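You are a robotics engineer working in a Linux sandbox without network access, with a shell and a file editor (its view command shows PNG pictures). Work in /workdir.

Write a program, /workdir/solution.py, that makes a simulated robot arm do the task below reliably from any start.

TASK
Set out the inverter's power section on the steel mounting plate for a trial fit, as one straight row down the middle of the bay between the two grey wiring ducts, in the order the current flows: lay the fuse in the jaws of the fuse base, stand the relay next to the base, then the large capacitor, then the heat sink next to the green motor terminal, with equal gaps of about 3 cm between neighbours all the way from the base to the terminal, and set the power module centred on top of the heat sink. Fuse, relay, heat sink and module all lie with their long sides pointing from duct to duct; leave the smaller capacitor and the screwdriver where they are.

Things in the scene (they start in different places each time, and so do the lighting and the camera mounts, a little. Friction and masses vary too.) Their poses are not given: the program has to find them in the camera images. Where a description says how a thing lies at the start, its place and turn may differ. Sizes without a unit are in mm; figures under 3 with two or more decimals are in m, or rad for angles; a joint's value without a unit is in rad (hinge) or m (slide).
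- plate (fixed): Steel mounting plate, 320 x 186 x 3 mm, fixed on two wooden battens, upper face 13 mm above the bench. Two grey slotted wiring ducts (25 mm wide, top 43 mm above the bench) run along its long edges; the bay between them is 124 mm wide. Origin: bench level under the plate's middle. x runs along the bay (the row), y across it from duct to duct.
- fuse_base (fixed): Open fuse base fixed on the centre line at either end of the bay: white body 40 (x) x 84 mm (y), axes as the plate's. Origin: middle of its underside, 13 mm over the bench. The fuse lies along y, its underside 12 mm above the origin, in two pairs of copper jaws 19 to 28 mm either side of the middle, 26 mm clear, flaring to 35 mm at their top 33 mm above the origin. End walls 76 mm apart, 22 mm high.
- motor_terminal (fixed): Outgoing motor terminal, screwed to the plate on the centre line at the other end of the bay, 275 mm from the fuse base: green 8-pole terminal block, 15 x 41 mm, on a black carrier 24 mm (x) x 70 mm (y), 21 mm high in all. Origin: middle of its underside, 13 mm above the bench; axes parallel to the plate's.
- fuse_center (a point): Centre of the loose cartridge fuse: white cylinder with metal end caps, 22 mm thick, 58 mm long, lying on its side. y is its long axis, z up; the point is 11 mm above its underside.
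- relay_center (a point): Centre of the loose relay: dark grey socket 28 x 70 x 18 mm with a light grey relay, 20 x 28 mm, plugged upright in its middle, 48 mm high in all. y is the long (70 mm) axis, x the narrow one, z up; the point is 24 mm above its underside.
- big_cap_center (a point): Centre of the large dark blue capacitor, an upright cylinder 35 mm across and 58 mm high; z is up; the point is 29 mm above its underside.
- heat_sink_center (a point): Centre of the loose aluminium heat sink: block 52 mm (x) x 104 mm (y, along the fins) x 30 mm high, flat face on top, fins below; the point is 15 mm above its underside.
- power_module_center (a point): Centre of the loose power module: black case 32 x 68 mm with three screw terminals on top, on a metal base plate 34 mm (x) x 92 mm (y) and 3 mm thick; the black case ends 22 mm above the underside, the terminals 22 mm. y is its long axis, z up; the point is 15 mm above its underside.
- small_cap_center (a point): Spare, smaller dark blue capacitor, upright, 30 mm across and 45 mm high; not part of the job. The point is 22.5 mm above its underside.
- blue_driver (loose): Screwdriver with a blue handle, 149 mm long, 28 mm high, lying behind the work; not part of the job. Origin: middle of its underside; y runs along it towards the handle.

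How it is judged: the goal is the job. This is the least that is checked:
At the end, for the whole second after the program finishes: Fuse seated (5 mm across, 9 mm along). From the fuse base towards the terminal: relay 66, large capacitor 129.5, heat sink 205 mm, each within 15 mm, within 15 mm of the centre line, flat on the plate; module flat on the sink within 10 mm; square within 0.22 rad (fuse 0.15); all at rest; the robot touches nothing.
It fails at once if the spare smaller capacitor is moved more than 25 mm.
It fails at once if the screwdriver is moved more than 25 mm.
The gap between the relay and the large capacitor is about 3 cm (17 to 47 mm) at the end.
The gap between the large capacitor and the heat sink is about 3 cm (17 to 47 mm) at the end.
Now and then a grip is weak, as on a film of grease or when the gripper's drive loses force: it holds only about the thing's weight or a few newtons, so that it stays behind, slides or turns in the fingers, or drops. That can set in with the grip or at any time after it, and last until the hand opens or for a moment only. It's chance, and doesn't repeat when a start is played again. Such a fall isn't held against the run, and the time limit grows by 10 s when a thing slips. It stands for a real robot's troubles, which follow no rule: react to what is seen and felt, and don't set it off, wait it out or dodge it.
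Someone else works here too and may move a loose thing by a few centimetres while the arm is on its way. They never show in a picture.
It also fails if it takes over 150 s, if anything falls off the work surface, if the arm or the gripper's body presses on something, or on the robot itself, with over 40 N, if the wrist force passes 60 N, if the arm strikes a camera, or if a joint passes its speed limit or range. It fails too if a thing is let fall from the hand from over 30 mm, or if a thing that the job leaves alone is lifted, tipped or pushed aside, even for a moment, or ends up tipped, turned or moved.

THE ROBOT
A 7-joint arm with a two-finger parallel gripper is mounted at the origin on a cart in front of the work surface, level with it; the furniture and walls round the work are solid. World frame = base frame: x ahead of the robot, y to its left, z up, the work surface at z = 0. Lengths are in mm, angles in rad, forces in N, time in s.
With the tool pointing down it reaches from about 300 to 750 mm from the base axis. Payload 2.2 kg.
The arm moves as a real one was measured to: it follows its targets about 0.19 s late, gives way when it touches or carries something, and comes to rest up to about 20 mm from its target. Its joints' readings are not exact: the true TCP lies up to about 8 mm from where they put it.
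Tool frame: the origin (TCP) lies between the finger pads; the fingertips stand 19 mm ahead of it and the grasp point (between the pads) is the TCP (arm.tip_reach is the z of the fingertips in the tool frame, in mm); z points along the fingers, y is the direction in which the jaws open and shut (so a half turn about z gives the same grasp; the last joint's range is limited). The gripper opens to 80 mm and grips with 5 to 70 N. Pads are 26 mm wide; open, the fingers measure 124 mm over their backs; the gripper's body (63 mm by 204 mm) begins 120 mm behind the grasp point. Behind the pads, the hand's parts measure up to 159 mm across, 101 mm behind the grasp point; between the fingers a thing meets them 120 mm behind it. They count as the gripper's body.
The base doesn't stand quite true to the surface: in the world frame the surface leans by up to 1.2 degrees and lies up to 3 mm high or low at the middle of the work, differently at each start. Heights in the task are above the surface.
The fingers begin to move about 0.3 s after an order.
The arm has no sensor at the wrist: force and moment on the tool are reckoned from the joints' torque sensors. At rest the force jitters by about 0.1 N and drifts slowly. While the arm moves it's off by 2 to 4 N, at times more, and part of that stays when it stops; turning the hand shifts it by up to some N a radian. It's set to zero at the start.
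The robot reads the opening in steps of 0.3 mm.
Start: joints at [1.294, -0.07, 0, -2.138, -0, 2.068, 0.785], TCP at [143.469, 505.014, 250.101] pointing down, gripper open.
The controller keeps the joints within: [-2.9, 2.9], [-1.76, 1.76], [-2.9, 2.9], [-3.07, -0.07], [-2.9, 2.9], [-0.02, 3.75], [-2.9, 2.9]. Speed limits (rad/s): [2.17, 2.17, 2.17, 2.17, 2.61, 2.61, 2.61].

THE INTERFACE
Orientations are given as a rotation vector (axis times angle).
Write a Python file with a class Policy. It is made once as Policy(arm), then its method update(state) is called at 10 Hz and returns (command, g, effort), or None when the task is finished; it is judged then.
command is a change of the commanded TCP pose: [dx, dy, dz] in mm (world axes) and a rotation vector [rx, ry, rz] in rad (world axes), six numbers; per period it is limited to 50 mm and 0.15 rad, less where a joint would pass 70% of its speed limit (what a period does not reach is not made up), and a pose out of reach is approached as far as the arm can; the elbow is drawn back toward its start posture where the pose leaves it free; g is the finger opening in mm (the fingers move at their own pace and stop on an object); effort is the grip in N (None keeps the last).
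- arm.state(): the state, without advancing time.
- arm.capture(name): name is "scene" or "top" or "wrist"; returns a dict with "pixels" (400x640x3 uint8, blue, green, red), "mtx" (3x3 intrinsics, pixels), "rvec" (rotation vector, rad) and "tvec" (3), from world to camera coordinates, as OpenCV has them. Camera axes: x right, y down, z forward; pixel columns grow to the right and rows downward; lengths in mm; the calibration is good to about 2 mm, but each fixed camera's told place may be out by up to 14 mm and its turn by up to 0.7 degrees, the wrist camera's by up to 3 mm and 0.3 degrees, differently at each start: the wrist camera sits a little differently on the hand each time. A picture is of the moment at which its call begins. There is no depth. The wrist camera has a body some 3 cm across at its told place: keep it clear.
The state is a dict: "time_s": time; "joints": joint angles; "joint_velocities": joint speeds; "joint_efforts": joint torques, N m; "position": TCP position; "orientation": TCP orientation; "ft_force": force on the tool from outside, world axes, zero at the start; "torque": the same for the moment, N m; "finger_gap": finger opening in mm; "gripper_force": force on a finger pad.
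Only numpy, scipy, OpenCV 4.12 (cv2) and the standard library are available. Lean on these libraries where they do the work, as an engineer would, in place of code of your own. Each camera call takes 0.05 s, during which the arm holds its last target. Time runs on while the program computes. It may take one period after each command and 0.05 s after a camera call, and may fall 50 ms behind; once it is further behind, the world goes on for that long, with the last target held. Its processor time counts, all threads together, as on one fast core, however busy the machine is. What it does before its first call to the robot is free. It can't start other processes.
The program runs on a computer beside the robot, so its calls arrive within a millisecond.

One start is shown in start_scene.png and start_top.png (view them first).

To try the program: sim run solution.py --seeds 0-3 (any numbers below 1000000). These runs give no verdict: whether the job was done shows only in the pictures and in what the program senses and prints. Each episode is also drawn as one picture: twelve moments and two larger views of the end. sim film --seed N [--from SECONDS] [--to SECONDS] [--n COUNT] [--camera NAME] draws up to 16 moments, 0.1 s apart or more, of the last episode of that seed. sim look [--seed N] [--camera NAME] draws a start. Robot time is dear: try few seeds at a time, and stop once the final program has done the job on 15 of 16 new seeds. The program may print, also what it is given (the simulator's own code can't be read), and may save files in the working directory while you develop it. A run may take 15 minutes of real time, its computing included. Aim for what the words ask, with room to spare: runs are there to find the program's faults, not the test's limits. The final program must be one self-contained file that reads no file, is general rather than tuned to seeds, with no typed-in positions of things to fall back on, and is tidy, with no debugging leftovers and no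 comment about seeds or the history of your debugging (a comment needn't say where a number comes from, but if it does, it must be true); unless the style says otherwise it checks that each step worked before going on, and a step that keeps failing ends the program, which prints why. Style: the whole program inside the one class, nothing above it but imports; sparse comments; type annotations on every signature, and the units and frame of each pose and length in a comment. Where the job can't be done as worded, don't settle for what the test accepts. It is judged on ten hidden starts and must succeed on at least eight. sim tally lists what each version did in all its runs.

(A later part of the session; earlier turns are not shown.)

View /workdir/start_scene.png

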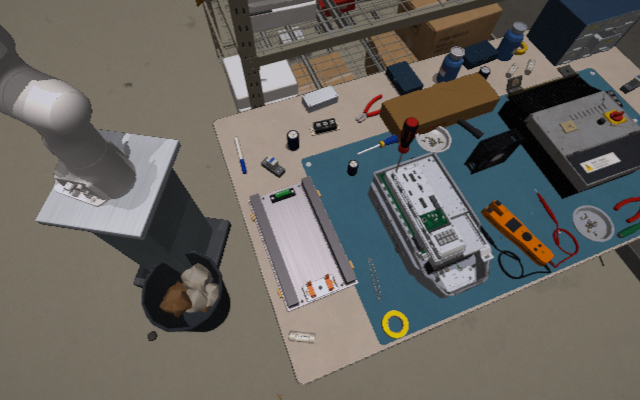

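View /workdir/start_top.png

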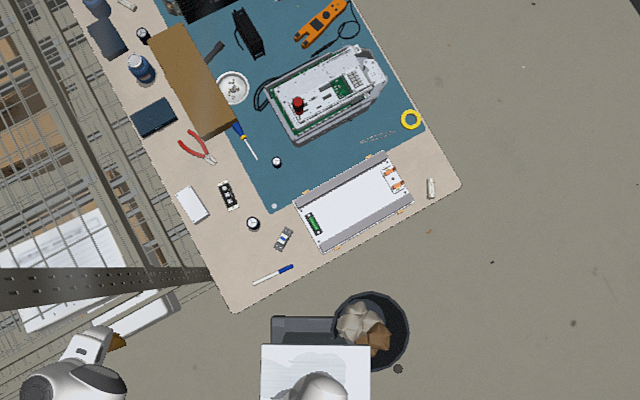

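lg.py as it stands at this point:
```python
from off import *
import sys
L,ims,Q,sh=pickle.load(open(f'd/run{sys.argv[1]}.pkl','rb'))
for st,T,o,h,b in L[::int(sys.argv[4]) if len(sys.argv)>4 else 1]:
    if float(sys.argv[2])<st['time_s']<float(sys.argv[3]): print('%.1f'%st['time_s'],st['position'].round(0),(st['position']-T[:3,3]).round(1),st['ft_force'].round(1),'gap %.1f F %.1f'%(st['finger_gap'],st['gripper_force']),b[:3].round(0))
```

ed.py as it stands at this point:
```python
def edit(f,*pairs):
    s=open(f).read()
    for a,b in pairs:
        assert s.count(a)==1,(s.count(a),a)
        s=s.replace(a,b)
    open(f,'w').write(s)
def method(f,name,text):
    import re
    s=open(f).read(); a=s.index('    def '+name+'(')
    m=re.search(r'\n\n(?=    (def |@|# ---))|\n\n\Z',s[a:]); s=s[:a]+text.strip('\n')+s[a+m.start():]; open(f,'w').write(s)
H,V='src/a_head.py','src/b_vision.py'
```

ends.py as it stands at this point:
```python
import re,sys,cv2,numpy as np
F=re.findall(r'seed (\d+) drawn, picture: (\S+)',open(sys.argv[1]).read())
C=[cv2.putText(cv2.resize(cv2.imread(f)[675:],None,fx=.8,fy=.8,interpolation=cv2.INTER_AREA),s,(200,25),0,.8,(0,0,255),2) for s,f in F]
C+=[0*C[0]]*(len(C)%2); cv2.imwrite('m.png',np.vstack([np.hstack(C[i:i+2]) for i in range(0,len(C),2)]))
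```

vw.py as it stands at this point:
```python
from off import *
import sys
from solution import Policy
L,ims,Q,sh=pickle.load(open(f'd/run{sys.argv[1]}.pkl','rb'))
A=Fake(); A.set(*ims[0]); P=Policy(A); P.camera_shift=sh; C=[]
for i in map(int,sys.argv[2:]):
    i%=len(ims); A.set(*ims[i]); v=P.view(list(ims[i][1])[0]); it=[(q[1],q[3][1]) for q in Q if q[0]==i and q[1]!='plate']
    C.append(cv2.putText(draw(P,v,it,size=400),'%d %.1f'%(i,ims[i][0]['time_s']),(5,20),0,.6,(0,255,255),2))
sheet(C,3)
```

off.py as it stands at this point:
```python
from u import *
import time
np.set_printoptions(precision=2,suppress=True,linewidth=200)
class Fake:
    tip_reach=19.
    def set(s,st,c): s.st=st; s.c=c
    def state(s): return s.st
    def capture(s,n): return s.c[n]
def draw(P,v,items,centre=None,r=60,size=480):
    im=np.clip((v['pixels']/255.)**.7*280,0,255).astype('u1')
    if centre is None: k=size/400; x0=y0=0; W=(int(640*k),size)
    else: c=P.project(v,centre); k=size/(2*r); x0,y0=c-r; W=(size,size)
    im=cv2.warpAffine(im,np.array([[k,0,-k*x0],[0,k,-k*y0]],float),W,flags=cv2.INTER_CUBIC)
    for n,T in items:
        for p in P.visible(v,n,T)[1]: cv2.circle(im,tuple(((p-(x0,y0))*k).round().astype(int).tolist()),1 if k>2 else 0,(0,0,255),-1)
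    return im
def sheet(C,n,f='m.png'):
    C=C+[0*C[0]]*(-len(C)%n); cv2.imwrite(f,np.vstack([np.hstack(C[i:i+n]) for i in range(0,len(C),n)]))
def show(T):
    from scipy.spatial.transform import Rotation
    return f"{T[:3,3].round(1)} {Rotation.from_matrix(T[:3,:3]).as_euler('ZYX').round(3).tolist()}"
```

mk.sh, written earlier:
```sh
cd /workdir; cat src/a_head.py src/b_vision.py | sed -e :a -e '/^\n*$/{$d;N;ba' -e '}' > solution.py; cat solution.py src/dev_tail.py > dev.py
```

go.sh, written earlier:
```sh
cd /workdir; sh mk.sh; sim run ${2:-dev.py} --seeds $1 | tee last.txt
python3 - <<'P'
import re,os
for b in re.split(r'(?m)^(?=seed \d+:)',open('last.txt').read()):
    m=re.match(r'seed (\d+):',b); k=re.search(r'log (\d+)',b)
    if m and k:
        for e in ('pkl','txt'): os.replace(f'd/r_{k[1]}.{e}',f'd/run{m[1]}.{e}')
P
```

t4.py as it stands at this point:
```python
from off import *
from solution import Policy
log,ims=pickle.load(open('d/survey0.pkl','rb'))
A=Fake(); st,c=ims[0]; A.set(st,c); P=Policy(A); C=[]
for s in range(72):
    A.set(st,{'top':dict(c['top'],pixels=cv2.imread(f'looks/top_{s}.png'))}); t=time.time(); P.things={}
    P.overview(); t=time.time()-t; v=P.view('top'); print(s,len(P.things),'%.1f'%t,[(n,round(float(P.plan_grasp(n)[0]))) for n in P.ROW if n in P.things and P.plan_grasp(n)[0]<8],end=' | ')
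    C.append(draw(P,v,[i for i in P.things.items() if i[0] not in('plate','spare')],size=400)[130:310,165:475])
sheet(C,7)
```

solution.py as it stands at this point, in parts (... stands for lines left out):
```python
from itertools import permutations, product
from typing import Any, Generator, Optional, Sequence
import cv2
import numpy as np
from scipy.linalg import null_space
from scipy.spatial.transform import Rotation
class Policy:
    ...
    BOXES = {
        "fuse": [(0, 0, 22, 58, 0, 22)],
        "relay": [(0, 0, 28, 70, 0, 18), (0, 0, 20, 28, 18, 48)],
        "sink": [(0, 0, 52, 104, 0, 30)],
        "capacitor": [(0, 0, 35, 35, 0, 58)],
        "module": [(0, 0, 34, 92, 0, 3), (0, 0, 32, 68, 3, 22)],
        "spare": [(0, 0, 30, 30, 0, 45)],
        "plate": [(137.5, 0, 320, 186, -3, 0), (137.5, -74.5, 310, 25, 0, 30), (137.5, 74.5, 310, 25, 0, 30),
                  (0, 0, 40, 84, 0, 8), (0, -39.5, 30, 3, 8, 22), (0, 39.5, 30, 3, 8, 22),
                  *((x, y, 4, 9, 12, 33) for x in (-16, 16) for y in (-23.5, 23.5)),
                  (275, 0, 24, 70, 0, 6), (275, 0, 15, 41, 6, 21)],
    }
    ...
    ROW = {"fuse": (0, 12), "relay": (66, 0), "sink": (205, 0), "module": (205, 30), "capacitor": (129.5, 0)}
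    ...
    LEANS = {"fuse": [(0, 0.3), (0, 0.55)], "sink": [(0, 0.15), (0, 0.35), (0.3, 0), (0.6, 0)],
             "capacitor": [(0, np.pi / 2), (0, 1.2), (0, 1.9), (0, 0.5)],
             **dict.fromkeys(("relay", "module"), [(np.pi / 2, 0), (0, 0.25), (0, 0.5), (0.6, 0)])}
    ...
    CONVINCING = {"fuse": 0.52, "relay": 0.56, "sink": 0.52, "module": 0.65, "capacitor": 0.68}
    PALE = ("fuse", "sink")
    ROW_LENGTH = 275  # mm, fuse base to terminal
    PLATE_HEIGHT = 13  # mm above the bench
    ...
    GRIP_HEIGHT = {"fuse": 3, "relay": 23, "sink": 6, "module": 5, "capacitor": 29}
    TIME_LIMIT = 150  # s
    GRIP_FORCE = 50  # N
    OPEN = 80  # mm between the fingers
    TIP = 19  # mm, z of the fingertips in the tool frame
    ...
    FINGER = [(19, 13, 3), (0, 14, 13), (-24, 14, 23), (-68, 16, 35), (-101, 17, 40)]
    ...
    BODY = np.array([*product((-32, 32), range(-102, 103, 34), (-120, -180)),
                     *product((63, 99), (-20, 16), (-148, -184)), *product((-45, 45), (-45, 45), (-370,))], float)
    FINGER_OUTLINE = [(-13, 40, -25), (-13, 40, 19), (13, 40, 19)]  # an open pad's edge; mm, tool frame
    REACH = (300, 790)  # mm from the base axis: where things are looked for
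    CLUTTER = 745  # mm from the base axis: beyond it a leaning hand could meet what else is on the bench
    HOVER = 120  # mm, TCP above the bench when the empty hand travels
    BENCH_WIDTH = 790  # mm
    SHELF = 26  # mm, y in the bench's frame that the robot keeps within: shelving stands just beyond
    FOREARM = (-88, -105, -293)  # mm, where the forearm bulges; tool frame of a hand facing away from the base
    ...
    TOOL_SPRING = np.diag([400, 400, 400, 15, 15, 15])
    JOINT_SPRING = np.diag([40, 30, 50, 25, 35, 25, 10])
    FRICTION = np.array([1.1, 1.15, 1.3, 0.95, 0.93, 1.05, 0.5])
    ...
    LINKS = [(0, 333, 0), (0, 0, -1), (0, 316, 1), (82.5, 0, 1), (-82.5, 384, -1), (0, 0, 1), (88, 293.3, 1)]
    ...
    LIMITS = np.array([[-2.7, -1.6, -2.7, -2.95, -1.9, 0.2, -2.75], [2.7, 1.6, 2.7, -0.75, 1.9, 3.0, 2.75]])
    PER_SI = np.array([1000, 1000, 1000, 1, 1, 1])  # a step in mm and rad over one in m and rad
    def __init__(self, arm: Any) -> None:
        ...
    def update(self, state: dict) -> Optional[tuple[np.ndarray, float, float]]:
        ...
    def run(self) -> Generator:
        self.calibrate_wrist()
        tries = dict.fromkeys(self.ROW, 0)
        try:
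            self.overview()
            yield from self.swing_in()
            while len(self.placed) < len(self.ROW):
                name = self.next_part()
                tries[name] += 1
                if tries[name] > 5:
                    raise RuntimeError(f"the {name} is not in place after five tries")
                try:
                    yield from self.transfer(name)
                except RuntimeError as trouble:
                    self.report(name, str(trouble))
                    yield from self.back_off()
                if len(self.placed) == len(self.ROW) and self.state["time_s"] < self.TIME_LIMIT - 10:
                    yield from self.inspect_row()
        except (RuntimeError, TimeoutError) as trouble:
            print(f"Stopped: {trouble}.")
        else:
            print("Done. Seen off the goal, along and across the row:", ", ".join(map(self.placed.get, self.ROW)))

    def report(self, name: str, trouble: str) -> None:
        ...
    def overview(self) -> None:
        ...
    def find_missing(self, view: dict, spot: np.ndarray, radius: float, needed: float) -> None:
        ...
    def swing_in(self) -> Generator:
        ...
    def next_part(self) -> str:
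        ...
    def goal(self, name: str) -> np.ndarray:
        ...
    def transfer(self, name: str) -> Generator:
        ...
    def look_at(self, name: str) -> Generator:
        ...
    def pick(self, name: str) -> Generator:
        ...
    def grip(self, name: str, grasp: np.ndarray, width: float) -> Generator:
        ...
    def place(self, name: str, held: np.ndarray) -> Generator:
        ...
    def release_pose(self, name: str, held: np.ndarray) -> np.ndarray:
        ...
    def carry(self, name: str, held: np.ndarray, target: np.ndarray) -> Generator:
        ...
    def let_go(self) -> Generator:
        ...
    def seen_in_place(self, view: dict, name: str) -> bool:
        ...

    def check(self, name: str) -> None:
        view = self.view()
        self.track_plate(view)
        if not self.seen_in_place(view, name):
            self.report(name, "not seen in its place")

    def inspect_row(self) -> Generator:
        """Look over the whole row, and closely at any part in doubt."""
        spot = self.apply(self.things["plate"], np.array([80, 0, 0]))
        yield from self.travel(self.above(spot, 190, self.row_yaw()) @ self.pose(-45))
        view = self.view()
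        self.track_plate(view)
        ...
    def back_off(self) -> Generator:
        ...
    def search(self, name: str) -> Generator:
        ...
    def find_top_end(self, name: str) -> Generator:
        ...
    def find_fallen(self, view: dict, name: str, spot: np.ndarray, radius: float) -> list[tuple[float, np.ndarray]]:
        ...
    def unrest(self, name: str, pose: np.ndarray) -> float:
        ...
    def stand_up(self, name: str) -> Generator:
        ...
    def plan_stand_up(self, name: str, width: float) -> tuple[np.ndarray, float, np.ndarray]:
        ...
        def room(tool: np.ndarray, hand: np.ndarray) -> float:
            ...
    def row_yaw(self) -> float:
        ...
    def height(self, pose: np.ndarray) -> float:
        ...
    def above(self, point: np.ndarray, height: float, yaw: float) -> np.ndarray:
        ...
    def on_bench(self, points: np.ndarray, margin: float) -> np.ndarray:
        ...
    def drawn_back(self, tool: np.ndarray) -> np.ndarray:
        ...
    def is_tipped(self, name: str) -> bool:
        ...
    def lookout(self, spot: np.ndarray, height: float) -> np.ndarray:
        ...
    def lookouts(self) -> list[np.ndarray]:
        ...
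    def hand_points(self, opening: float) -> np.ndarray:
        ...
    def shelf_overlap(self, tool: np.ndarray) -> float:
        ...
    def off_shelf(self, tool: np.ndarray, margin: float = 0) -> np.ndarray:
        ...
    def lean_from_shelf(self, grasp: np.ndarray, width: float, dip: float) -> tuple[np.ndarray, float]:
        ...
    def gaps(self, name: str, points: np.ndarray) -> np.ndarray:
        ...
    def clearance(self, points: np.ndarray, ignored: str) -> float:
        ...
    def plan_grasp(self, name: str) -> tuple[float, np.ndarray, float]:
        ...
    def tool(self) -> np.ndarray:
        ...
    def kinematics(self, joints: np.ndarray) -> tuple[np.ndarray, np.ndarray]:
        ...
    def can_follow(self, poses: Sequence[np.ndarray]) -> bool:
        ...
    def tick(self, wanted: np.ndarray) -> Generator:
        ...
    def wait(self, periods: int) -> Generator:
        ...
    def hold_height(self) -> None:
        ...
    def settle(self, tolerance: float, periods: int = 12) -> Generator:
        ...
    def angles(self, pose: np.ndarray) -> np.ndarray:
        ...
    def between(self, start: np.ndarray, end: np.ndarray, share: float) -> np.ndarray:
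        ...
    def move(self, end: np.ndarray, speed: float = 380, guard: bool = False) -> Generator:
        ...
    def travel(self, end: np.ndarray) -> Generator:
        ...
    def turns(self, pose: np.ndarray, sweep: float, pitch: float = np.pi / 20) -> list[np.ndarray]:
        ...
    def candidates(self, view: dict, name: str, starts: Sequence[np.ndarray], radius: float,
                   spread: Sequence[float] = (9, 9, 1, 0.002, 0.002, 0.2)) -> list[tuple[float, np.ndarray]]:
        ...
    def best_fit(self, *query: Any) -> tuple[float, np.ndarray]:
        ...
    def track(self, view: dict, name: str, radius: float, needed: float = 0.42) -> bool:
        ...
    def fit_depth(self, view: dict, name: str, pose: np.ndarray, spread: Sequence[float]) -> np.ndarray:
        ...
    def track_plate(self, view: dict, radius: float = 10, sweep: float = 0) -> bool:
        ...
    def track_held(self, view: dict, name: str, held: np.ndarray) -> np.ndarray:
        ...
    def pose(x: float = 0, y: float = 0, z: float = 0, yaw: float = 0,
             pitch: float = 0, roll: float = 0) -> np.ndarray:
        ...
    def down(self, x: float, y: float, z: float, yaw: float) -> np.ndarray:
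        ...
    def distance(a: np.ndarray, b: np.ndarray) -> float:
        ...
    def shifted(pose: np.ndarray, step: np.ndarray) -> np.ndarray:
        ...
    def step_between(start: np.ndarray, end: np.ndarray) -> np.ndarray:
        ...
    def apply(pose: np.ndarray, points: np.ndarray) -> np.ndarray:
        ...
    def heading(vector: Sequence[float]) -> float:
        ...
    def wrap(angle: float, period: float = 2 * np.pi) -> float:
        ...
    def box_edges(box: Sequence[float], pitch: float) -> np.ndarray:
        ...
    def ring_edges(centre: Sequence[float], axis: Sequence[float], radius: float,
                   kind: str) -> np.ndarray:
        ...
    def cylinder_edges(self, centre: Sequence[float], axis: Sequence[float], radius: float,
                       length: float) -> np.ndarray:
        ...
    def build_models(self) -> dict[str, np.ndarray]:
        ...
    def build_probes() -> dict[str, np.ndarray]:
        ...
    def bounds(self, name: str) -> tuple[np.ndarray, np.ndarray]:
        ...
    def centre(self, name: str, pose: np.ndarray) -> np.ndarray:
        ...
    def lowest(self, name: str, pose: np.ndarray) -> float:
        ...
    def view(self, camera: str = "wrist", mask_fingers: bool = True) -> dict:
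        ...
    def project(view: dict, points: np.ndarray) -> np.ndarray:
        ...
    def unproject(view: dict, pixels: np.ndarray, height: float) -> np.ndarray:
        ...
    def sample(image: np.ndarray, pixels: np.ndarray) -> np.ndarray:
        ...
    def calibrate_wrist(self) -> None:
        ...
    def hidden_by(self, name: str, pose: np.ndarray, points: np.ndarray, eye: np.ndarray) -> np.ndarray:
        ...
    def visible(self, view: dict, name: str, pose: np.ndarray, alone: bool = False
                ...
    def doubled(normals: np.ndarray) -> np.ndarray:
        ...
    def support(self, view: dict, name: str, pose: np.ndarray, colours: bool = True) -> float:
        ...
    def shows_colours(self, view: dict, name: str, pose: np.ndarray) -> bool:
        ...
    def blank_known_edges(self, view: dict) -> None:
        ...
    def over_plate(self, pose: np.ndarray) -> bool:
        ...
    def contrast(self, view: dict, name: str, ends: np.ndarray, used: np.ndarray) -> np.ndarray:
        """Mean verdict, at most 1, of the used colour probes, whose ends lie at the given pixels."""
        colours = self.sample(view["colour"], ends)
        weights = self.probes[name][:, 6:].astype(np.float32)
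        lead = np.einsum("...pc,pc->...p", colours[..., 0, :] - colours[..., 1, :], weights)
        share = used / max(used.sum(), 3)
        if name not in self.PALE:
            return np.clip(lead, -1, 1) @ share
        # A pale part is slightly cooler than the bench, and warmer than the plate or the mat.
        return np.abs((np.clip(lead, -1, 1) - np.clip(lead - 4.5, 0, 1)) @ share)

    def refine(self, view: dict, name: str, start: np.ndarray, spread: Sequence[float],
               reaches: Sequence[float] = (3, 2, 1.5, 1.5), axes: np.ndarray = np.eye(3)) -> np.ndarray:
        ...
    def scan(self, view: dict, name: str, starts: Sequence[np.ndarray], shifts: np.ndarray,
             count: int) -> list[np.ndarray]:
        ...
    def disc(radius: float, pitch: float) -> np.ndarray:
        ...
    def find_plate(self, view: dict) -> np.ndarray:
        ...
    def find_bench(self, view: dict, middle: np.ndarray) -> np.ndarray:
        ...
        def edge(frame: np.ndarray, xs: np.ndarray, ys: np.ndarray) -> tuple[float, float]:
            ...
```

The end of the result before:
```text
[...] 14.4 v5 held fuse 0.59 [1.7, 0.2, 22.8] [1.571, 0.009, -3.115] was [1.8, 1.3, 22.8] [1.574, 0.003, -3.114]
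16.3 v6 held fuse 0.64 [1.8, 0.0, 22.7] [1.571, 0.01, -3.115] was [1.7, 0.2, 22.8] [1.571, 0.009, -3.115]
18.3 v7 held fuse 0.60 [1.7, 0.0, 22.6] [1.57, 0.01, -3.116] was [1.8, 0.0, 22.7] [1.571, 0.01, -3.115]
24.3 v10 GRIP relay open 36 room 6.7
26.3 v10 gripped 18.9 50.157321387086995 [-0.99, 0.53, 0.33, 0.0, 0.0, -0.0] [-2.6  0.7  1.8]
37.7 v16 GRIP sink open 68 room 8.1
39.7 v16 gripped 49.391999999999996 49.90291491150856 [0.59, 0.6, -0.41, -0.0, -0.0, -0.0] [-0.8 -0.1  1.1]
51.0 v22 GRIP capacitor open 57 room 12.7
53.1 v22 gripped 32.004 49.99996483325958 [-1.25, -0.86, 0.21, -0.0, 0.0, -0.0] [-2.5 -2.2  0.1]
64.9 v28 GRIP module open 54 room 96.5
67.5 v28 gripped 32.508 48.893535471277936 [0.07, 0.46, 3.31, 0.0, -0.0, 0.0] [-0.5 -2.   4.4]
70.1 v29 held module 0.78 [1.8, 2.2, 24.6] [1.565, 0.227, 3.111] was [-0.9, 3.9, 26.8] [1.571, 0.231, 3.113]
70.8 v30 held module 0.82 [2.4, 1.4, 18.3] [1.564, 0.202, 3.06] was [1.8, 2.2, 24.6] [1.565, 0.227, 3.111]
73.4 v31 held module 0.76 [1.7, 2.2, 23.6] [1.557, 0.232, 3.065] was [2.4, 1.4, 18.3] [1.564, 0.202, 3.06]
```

```bash
cd /workdir && export OMP_NUM_THREADS=1 && awk '$1>26 && $1<35' d/run46.txt | cut -c1-150; grep "fit sink 14" d/run46.txt; python3 lg.py 46 29 33.5 2
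```

```text
27.9 v11 held sink 0.78 [1.2, -0.1, 25.7] [1.576, 0.003, -3.124] was [1.1, -0.1, 25.5] [1.571, -0.003, -3.124]
27.9 v11 plate True 0.46 [607.5, -146.8, 13.4] [2.123, -0.008, -0.01]
29.5 v12 held sink 0.76 [1.1, 0.2, 25.9] [1.573, 0.012, -3.126] was [1.2, -0.1, 25.7] [1.576, 0.003, -3.124]
29.5 v12 plate True 0.44 [607.4, -146.9, 13.4] [2.126, -0.008, -0.011]
30.9 v13 held sink 0.80 [1.0, 0.3, 26.2] [1.573, 0.019, -3.123] was [1.1, 0.2, 25.9] [1.573, 0.012, -3.126]
30.9 v13 LETGO [3.14, 0.4, 0.0, 0.0, -0.01, 0.0] [ 1.6 -0.9  1.2]
33.0 v14 plate True 0.65 [606.5, -144.7, 16.8] [2.124, -0.007, -0.011]
33.0 v14 fit sink 14 0.74 [503.9, 27.5, 17.6] [2.123, -0.007, -0.012] d [5.0, -2.3, -0.5] h 12.5
34.8 v15 fit fuse 12 0.67 [497.2, 360.6, -4.1] [-1.429, 0.013, 0.005] d [-0.7, 0.9, -0.8] h -12.9
34.8 v15 fit fuse 70 0.67 [497.2, 360.6, -4.1] [-1.429, 0.013, 0.005] d [-0.7, 0.9, -0.8] h -12.9
34.8 v15 fit module 12 0.84 [589.9, 294.0, 0.3] [-0.277, 0.0, 0.012] d [-0.5, -1.9, 0.4] h -8.3
33.0 v14 fit sink 14 0.74 [503.9, 27.5, 17.6] [2.123, -0.007, -0.012] d [5.0, -2.3, -0.5] h 12.5
77.5 v33 fit sink 14 0.82 [503.2, 24.6, 15.8] [2.125, 0.004, -0.01] d [5.6, -2.7, -0.1] h 12.9
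29.2 [495.  30.  54.] [-4.4  2.5 -2.1] [0.6 0.8 0.2] gap 49.4 F 50.0 [4. 1. 7.]
29.4 [498.  29.  55.] [-1.9  1.5 -1.1] [ 1.1  1.  -0.2] gap 49.4 F 50.0 [4. 0. 7.]
29.6 [499.  27.  55.] [-0.2  0.7 -0.6] [ 1.2  1.  -0.4] gap 49.4 F 50.0 [5. 0. 7.]
29.9 [500.  26.  56.] [ 0.9 -0.6  1.3] [ 1.3  0.3 -1.2] gap 49.4 F 50.0 [4. 0. 7.]
30.1 [500.  27.  56.] [0.9 0.6 8.9] [ 1.4  0.9 -0.8] gap 49.4 F 50.0 [4. 0. 8.]
30.2 [501.  26.  53.] [ 1.9 -0.3 13.8] [ 1.7  0.1 -0.3] gap 49.4 F 50.0 [4. 0. 7.]
30.4 [501.  25.  44.] [ 2.2 -1.9  6.5] [ 2.5 -1.  -1.5] gap 49.4 F 50.0 [3. 1. 7.]
30.6 [502.  26.  42.] [ 3.2 -0.3  3.7] [ 1.6 -0.6  0.8] gap 49.4 F 50.0 [2. 1. 6.]
30.9 [502.  27.  42.] [3.1 0.4 0. ] [ 1.6 -0.9  1.2] gap 49.4 F 50.0 [1. 1. 5.]
31.1 [502.  27.  42.] [3.2 0.4 0. ] [ 1.6 -0.8  1.2] gap 49.4 F 50.0 [0. 1. 5.]
31.3 [502.  28.  42.] [3.2 0.9 0.2] [ 0.9 -0.3  1.3] gap 55.7 F 0.0 [-1.  0.  5.]
31.5 [502.  29.  42.] [ 3.1  1.9 -2.5] [ 1.2 -0.5  1.2] gap 61.0 F 0.0 [-2. -0.  5.]
31.7 [500.  28.  43.] [  1.1   1.5 -19.8] [1.  0.  0.5] gap 61.0 F 0.0 [-2. -0.  5.]
31.9 [499.  28.  54.] [ -0.5   1.1 -34.6] [ 0.7 -0.4  2. ] gap 61.0 F 0.0 [-2. -1.  5.]
32.1 [502.  28.  76.] [  2.    1.4 -36.1] [ 0.9  0.  -0.5] gap 61.0 F 0.0 [-2. -1.  5.]
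32.3 [503.  28. 103.] [  2.6   1.9 -18.9] [ 1.5 -0.4  0.3] gap 61.0 F 0.0 [-3. -1.  4.]
32.5 [503.  29. 123.] [2.3 2.2 1.4] [ 1.2 -1.7  1.5] gap 61.0 F 0.0 [-3. -1.  3.]
32.7 [503.  27. 126.] [2.4 0.7 4. ] [ 1.3 -0.6  0.7] gap 61.0 F 0.0 [-4. -2.  2.]
32.9 [501.  27. 124.] [1.  0.3 2.1] [ 1.2 -0.1  1.6] gap 76.6 F 0.0 [-5. -2.  1.]
33.2 [501.  28. 122.] [ -0.9 -14.8   0.1] [ 0.8 -0.4  1.6] gap 79.9 F 0.0 [-5. -2.  1.]
33.4 [497.  34. 122.] [ -7.5 -50.   -1.7] [-0.4 -0.5  1.2] gap 79.9 F 0.0 [-4. -3.  1.]
```

```bash
cd /workdir && python3 - <<'E'
from ed import *
method(H,'inspect_row','''
    def check_closely(self, name: str) -> Generator:
        yield from self.travel(self.above(self.goal(name)[:3, 3], self.HOVER, self.row_yaw()))
        self.check(name)

    def inspect_row(self) -> Generator:
        """Look closely at the fuse, then over the rest of the row, and closely at any part in doubt."""
        yield from self.check_closely("fuse")
        spot = self.apply(self.things["plate"], np.array([self.ROW_LENGTH / 2, 0, 0]))
        yield from self.travel(self.above(spot, 190, self.row_yaw()) @ self.pose(-45))
        view = self.view()
        self.track_plate(view)
        before = self.things.copy()
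        doubtful = [name for name in reversed(self.ROW) if name != "fuse" and not self.seen_in_place(view, name)]
        self.things = before | self.things
        for name in doubtful:
            yield from self.check_closely(name)
''')
E
sh mk.sh; awk 'length>120' solution.py; sim run solution.py --seeds 300-303 | tee f1.txt; python3 ends.py f1.txt
```

View /workdir/m.png

```text
seed 300: ran (83.68 s, 2.23 s of it while the program computed)
  peaks (forces smoothed over 0.04 s; joint_speed as a share of its limit): {'wrist_N': 9.82, 'joint_speed': 0.45}; upsets: ['relay was moved 15 mm at 14.2 s']
  printed:
    39 s, sink: the grip went weak, so it was put back.
    Done. Seen off the goal, along and across the row: fuse -0.0 -1.6 mm +0.00 rad, relay -0.3 -2.4 mm -0.00 rad, sink -0.8 -1.6 mm +0.00 rad, module +0.6 -2.7 mm +0.00 rad, capacitor +0.7 -0.8 mm +0.00 rad
seed 301: ran (79.35 s, 2.4 s of it while the program computed)
  peaks (forces smoothed over 0.04 s; joint_speed as a share of its limit): {'wrist_N': 7.57, 'joint_speed': 0.53}; upsets: ['relay was moved 23 mm at 13.5 s']
  printed:
    Done. Seen off the goal, along and across the row: fuse -1.4 -0.7 mm +0.03 rad, relay -0.1 +1.6 mm +0.00 rad, sink -0.7 -0.1 mm +0.01 rad, module -0.4 -0.2 mm +0.00 rad, capacitor +0.6 +0.6 mm +0.00 rad
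seed 302: ran (48.66 s, 4.01 s of it while the program computed)
  peaks (forces smoothed over 0.04 s; joint_speed as a share of its limit): {'wrist_N': 1.31, 'joint_speed': 0.42}; upsets: ['relay was moved 35 mm at 4.7 s']
  printed:
    18 s, fuse: the fingers closed to 7 mm, not 22 mm.
    25 s, fuse: the fingers closed to 7 mm, not 22 mm.
    32 s, fuse: the fingers closed to 7 mm, not 22 mm.
    39 s, fuse: the fingers closed to 7 mm, not 22 mm.
    45 s, fuse: the fingers closed to 7 mm, not 22 mm.
    Stopped: the fuse is not in place after five tries.
seed 303: ran (82.69 s, 2.24 s of it while the program computed)
  peaks (forces smoothed over 0.04 s; joint_speed as a share of its limit): {'wrist_N': 7.93, 'joint_speed': 0.47}
  printed:
    Done. Seen off the goal, along and across the row: fuse +0.3 -2.0 mm -0.01 rad, relay -0.4 -2.1 mm -0.02 rad, sink -2.1 -2.3 mm +0.00 rad, module +0.5 -0.4 mm +0.01 rad, capacitor +1.0 -1.2 mm +0.00 rad
seed 300 drawn, picture: /workdir/pics/film_41_300.png
seed 301 drawn, picture: /workdir/pics/film_41_301.png
seed 302 drawn, picture: /workdir/pics/film_41_302.png
seed 303 drawn, picture: /workdir/pics/film_41_303.png
4 run
```

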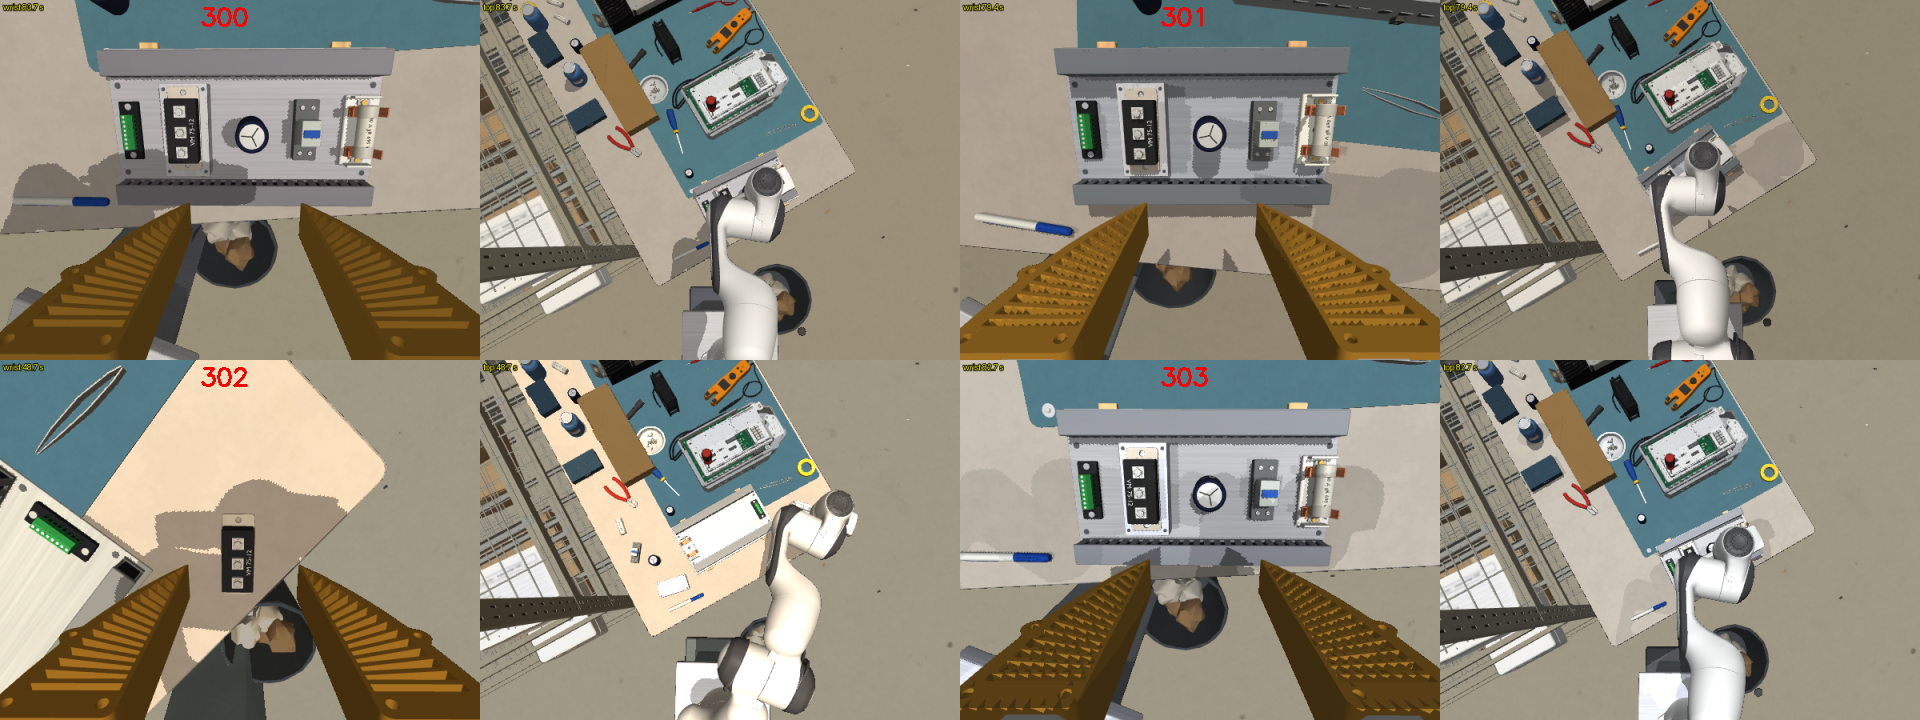

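```bash
cd /workdir && export OMP_NUM_THREADS=1 && (cat dev.py; cat <<'E'
_D=Policy
class Policy(_D):
    def update(s,st):
        if st['time_s']>16: print('log',s.dump()); return None
        return super().update(st)
E
) > dev2.py; sh go.sh 302 dev2.py; grep -v " 6 0\." d/run302.txt | cut -c1-140; python3 vw.py 302 1 2 3 4 5 6
```

View /workdir/m.png

```text
seed 302: ran (17.33 s, 3.48 s of it while the program computed)
  peaks (forces smoothed over 0.04 s; joint_speed as a share of its limit): {'wrist_N': 1.33, 'joint_speed': 0.43}; upsets: ['relay was moved 35 mm at 4.9 s']
  printed:
    log 30804
    log 30804
seed 302 drawn, picture: /workdir/pics/film_42_302.png
1 run
0.0 v1 fit capacitor 520 0.83 [509.6, 231.6, 0.0] [-0.104, -0.0, -0.0] d [-116.8, 234.7, 0.1] h 0.1
0.0 v1 fit relay 520 0.66 [567.6, 284.6, 0.0] [-1.653, -0.0, 0.0] d [-58.8, 287.8, 0.1] h 0.0
0.0 v1 fit module 520 0.79 [612.2, -274.5, 0.0] [1.22, 0.0, -0.0] d [-14.2, -271.4, 0.0] h 0.0
0.0 v1 fit sink 520 0.69 [426.2, 167.4, -0.2] [0.331, -0.0, -0.0] d [-200.2, 170.5, -0.2] h -0.2
0.0 v1 fit fuse 520 0.42 [784.5, 50.7, -0.0] [0.98, -0.0, -0.0] d [158.1, 53.9, 0.0] h 0.0
5.3 v2 plate True 0.60 [545.3, 123.8, 18.4] [-1.042, 0.007, 0.019]
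5.3 v2 fit capacitor 12 0.92 [499.8, 241.4, 6.9] [-0.313, -0.01, 0.017] d [-1.6, -0.2, 0.2] h 0.3
5.3 v2 fit module 12 0.20 [599.7, -275.5, 0.0] [1.229, -0.019, -0.007] d [2.5, -9.7, 0.0] h 0.2
5.3 v2 fit relay 12 0.18 [554.2, 304.2, 8.6] [-1.661, 0.017, 0.012] d [-5.6, 10.4, 0.4] h 0.3
5.3 v2 fit sink 12 0.87 [414.0, 176.1, 1.6] [0.326, -0.019, 0.011] d [-2.9, -2.3, -2.7] h -2.8
5.3 v2 fit spare 12 0.93 [673.4, 191.7, 7.3] [-0.008, -0.013, 0.015] d [-1.0, -0.4, -0.8] h -0.8
5.3 v2 fit relay 260 0.79 [526.1, 307.3, 5.9] [-1.645, -0.0, 0.001] d [60.4, 92.0, 0.1] h -2.1
5.3 v2 fit fuse 260 0.40 [376.5, 154.6, 5.8] [-0.017, 0.0, -0.0] d [-89.2, -60.7, 0.0] h 2.2
6.8 v3 plate True 0.60 [545.5, 124.2, 19.2] [-1.041, 0.007, 0.019]
8.6 v4 plate True 0.65 [543.8, 125.4, 18.1] [-1.037, 0.007, 0.019]
10.9 v5 plate True 0.63 [541.7, 118.2, 17.7] [-1.033, 0.007, 0.019]
12.7 v6 plate True 0.40 [541.7, 117.7, 17.0] [-1.03, 0.007, 0.02]
14.3 v7 fit fuse 12 0.59 [602.6, -280.9, 23.6] [1.232, 0.004, -0.001] d [4.3, -2.9, 0.4] h 25.2
14.3 v7 fit fuse 70 0.59 [602.6, -280.9, 23.6] [1.232, 0.004, -0.001] d [4.3, -2.9, 0.4] h 25.2
14.3 v7 fit module 12 0.84 [595.5, -271.7, 0.4] [1.229, -0.019, -0.007] d [-1.8, -5.9, 0.4] h 1.9
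15.8 v8 fit fuse 12 0.64 [605.2, -281.4, 31.0] [1.233, 0.004, -0.001] d [1.0, -0.3, -0.4] h 32.6
15.8 v8 fit fuse 60 0.64 [605.3, -281.5, 31.2] [1.233, 0.004, -0.001] d [1.1, -0.3, -0.3] h 32.7
```

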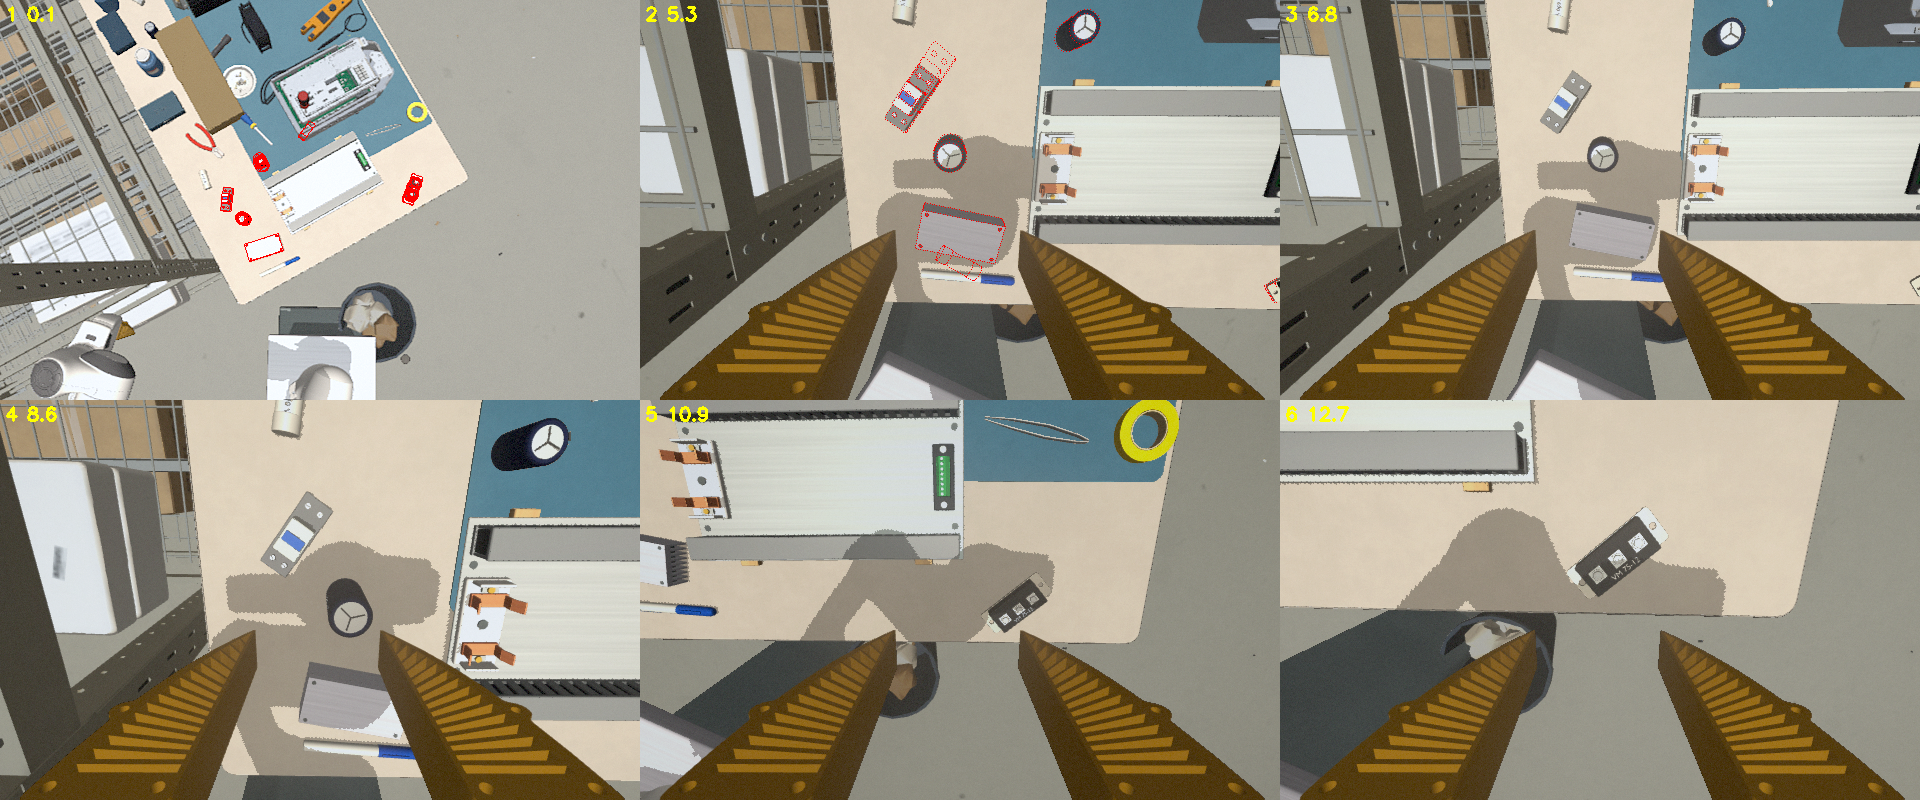

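```bash
cd /workdir && export OMP_NUM_THREADS=1 && cp d/run302.pkl d/runC.pkl && cat > t16.py <<'E'
from off import *
from solution import Policy
L,ims,Q,sh=pickle.load(open('d/runC.pkl','rb'))
A=Fake(); A.set(*ims[1]); P=Policy(A); P.camera_shift=sh; P.overview(); v=P.view('top'); print(P.things.keys()); P.things.pop('fuse',0)
p=P.unproject(v,np.array([[205,179.]]),11)[0]; p[2]=0; print(p,np.linalg.norm(p),P.on_bench(p[None],12),P.apply(np.linalg.inv(P.bench),p))
s,T=P.best_fit(v,'fuse',P.turns(P.pose(*p),np.pi),12); print(s,P.support(v,'fuse',T,False),show(T))
ends=P.project(v,P.apply(T,P.probes['fuse'][:,:6].reshape(-1,2,3))); c=P.sample(v['colour'],ends); print((c[:,0]-c[:,1]).T, P.contrast(v,'fuse',ends,np.ones(len(ends))),c[:,0,1])
print(P.sample(v['pixels'],ends).mean(0))
sheet([draw(P,v,[],p,25,400),draw(P,v,[('fuse',T)],p,25,400)],2)
E
python3 t16.py; ls looks | head -3; sim look --seed 400 --camera top
```

View /workdir/m.png

```text
dict_keys(['plate', 'capacitor', 'spare', 'relay', 'module', 'sink'])
[627.15 352.72   0.  ] 719.5324680376508 [ True] [385.31 -86.65   0.01]
0.40237665951251983 0.3260101079940796 [626.4 351.1  -0. ] [-1.236, -0.0, -0.0]
[[-0.06  0.07  0.08  0.09  0.   -0.02  0.04  0.11  0.05  0.08 -0.14 -0.11 -0.22 -0.02 -0.15 -0.15 -0.18 -0.32 -0.07 -0.09]
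 [-0.09 -0.09 -0.09 -0.09 -0.1  -0.1  -0.09 -0.09 -0.08 -0.08 -0.05 -0.04 -0.02 -0.05 -0.06 -0.04 -0.04 -0.03 -0.05 -0.03]
 [ 0.13  0.12  0.08  0.08  0.1   0.11  0.11  0.09  0.09  0.07  0.03  0.02  0.01  0.03  0.04  0.03  0.02  0.02  0.04  0.02]] 0.5169264793395996 [-0.02 -0.03 -0.02 -0.01 -0.02 -0.02 -0.01 -0.02 -0.01 -0.    0.02  0.03  0.05  0.03  0.02  0.03  0.04  0.05  0.03  0.04]
[[184.85 193.05 194.45]
 [177.7  198.1  214.55]]
top_0.png
top_1.png
top_10.png
picture: /workdir/pics/look_101.png
```

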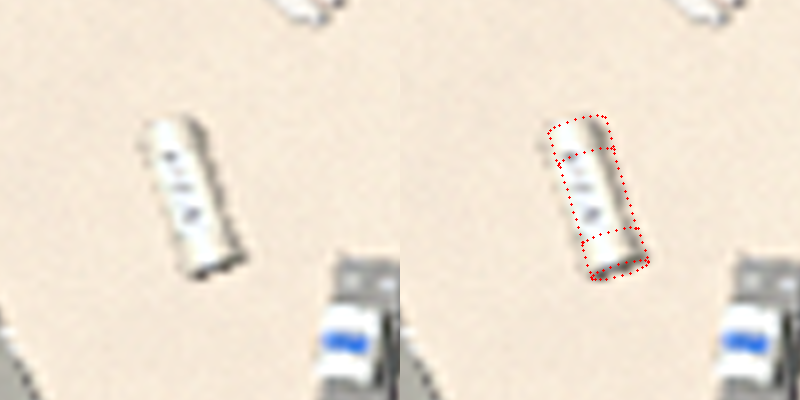

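```bash
cd /workdir && export OMP_NUM_THREADS=1 && for s in 302 $(seq 400 459); do f=$(sim look --seed $s --camera top | awk '{print $2}'); cp $f looks/top_$s.png; done; python3 -c "
import cv2;print(cv2.imread('looks/top_400.png').shape,cv2.imread('looks/top_0.png').shape)"
cat > t17.py <<'E'
from off import *
from multiprocessing import Pool
import sys
log,ims=pickle.load(open('d/survey0.pkl','rb'))
cv2.setNumThreads(0)
A=Fake(); st,c=ims[0]; A.set(st,c)
S=[*range(72),302,*range(400,460)]
def f(s):
    A.set(st,{'top':dict(c['top'],pixels=cv2.imread(f'looks/top_{s}.png'))}); P.things={}
    try: P.overview()
    except RuntimeError as e: print(s,e); return s,0,0,['all'],np.zeros((190,310,3),'u1'),0
    v=P.view('top'); m=P.apply(P.things['plate'],np.array([137,0,-13])); miss=[n for n in P.ROW if n not in P.things]
    im=draw(P,v,[],size=400); cv2.polylines(im,[P.project(v,P.apply(P.bench,np.array([(500,0,0),(0,0,0),(0,-P.BENCH_WIDTH,0),(300,-P.BENCH_WIDTH,0)]))).round().astype('i4')],False,(0,255,0))
    for n,T in P.things.items(): cv2.putText(im,n[:2],tuple((P.project(v,T[:3,3])+(5,3)).astype(int).tolist()),0,.35,(0,0,255))
    sk=P.support(v,'sink',P.things['sink']) if 'sink' in P.things else 0
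    P.things.pop('fuse',0); cs=sorted(P.candidates(v,'fuse',P.turns(P.pose(*m),np.pi),520),key=lambda i:-i[0])
    return s,cs[0][0],max([0]+[a for a,b in cs if P.distance(b,cs[0][1])>25]),miss,im[130:320,165:475],sk
for k in sys.argv[1:]:
    G={}; exec(open('solution.py').read().replace('lead - 4.5','lead - '+k),G); A.set(st,c); P=G['Policy'](A)
    R=Pool(4).map(f,S); print(k,'mean %.3f %.3f'%(np.mean([r[1] for r in R]),np.mean([r[2] for r in R])),'missing',[(r[0],r[3]) for r in R if r[3]],'close',['%d %.2f/%.2f'%r[:3] for r in R if r[1]-r[2]<.07 or r[1]<.47],'sink',np.sort([r[5] for r in R])[:5])
sheet([r[4] for r in R[72:103]],6); sheet([r[4] for r in R[103:]],6,'m2.png')
E
time python3 t17.py 4.5 9 7
```

```text
(400, 640, 3) (400, 640, 3)
4.5 mean 0.545 0.378 missing [(21, ['module']), (302, ['fuse']), (414, ['fuse'])] close ['21 0.51/0.46', '22 0.47/0.34', '52 0.57/0.57', '69 0.48/0.41', '302 0.40/0.31', '414 0.43/0.38', '421 0.45/0.35'] sink [0.62 0.63 0.66 0.67 0.67]
9 mean 0.550 0.377 missing [(21, ['module'])] close ['21 0.51/0.46', '52 0.57/0.57', '69 0.48/0.41'] sink [0.62 0.63 0.66 0.67 0.67]
7 mean 0.550 0.378 missing [(21, ['module'])] close ['21 0.51/0.46', '52 0.57/0.57', '69 0.48/0.41'] sink [0.62 0.63 0.66 0.67 0.67]

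real	2m38.676s
user	9m33.242s
sys	0m9.959s
```

View /workdir/m.png

View /workdir/m2.png

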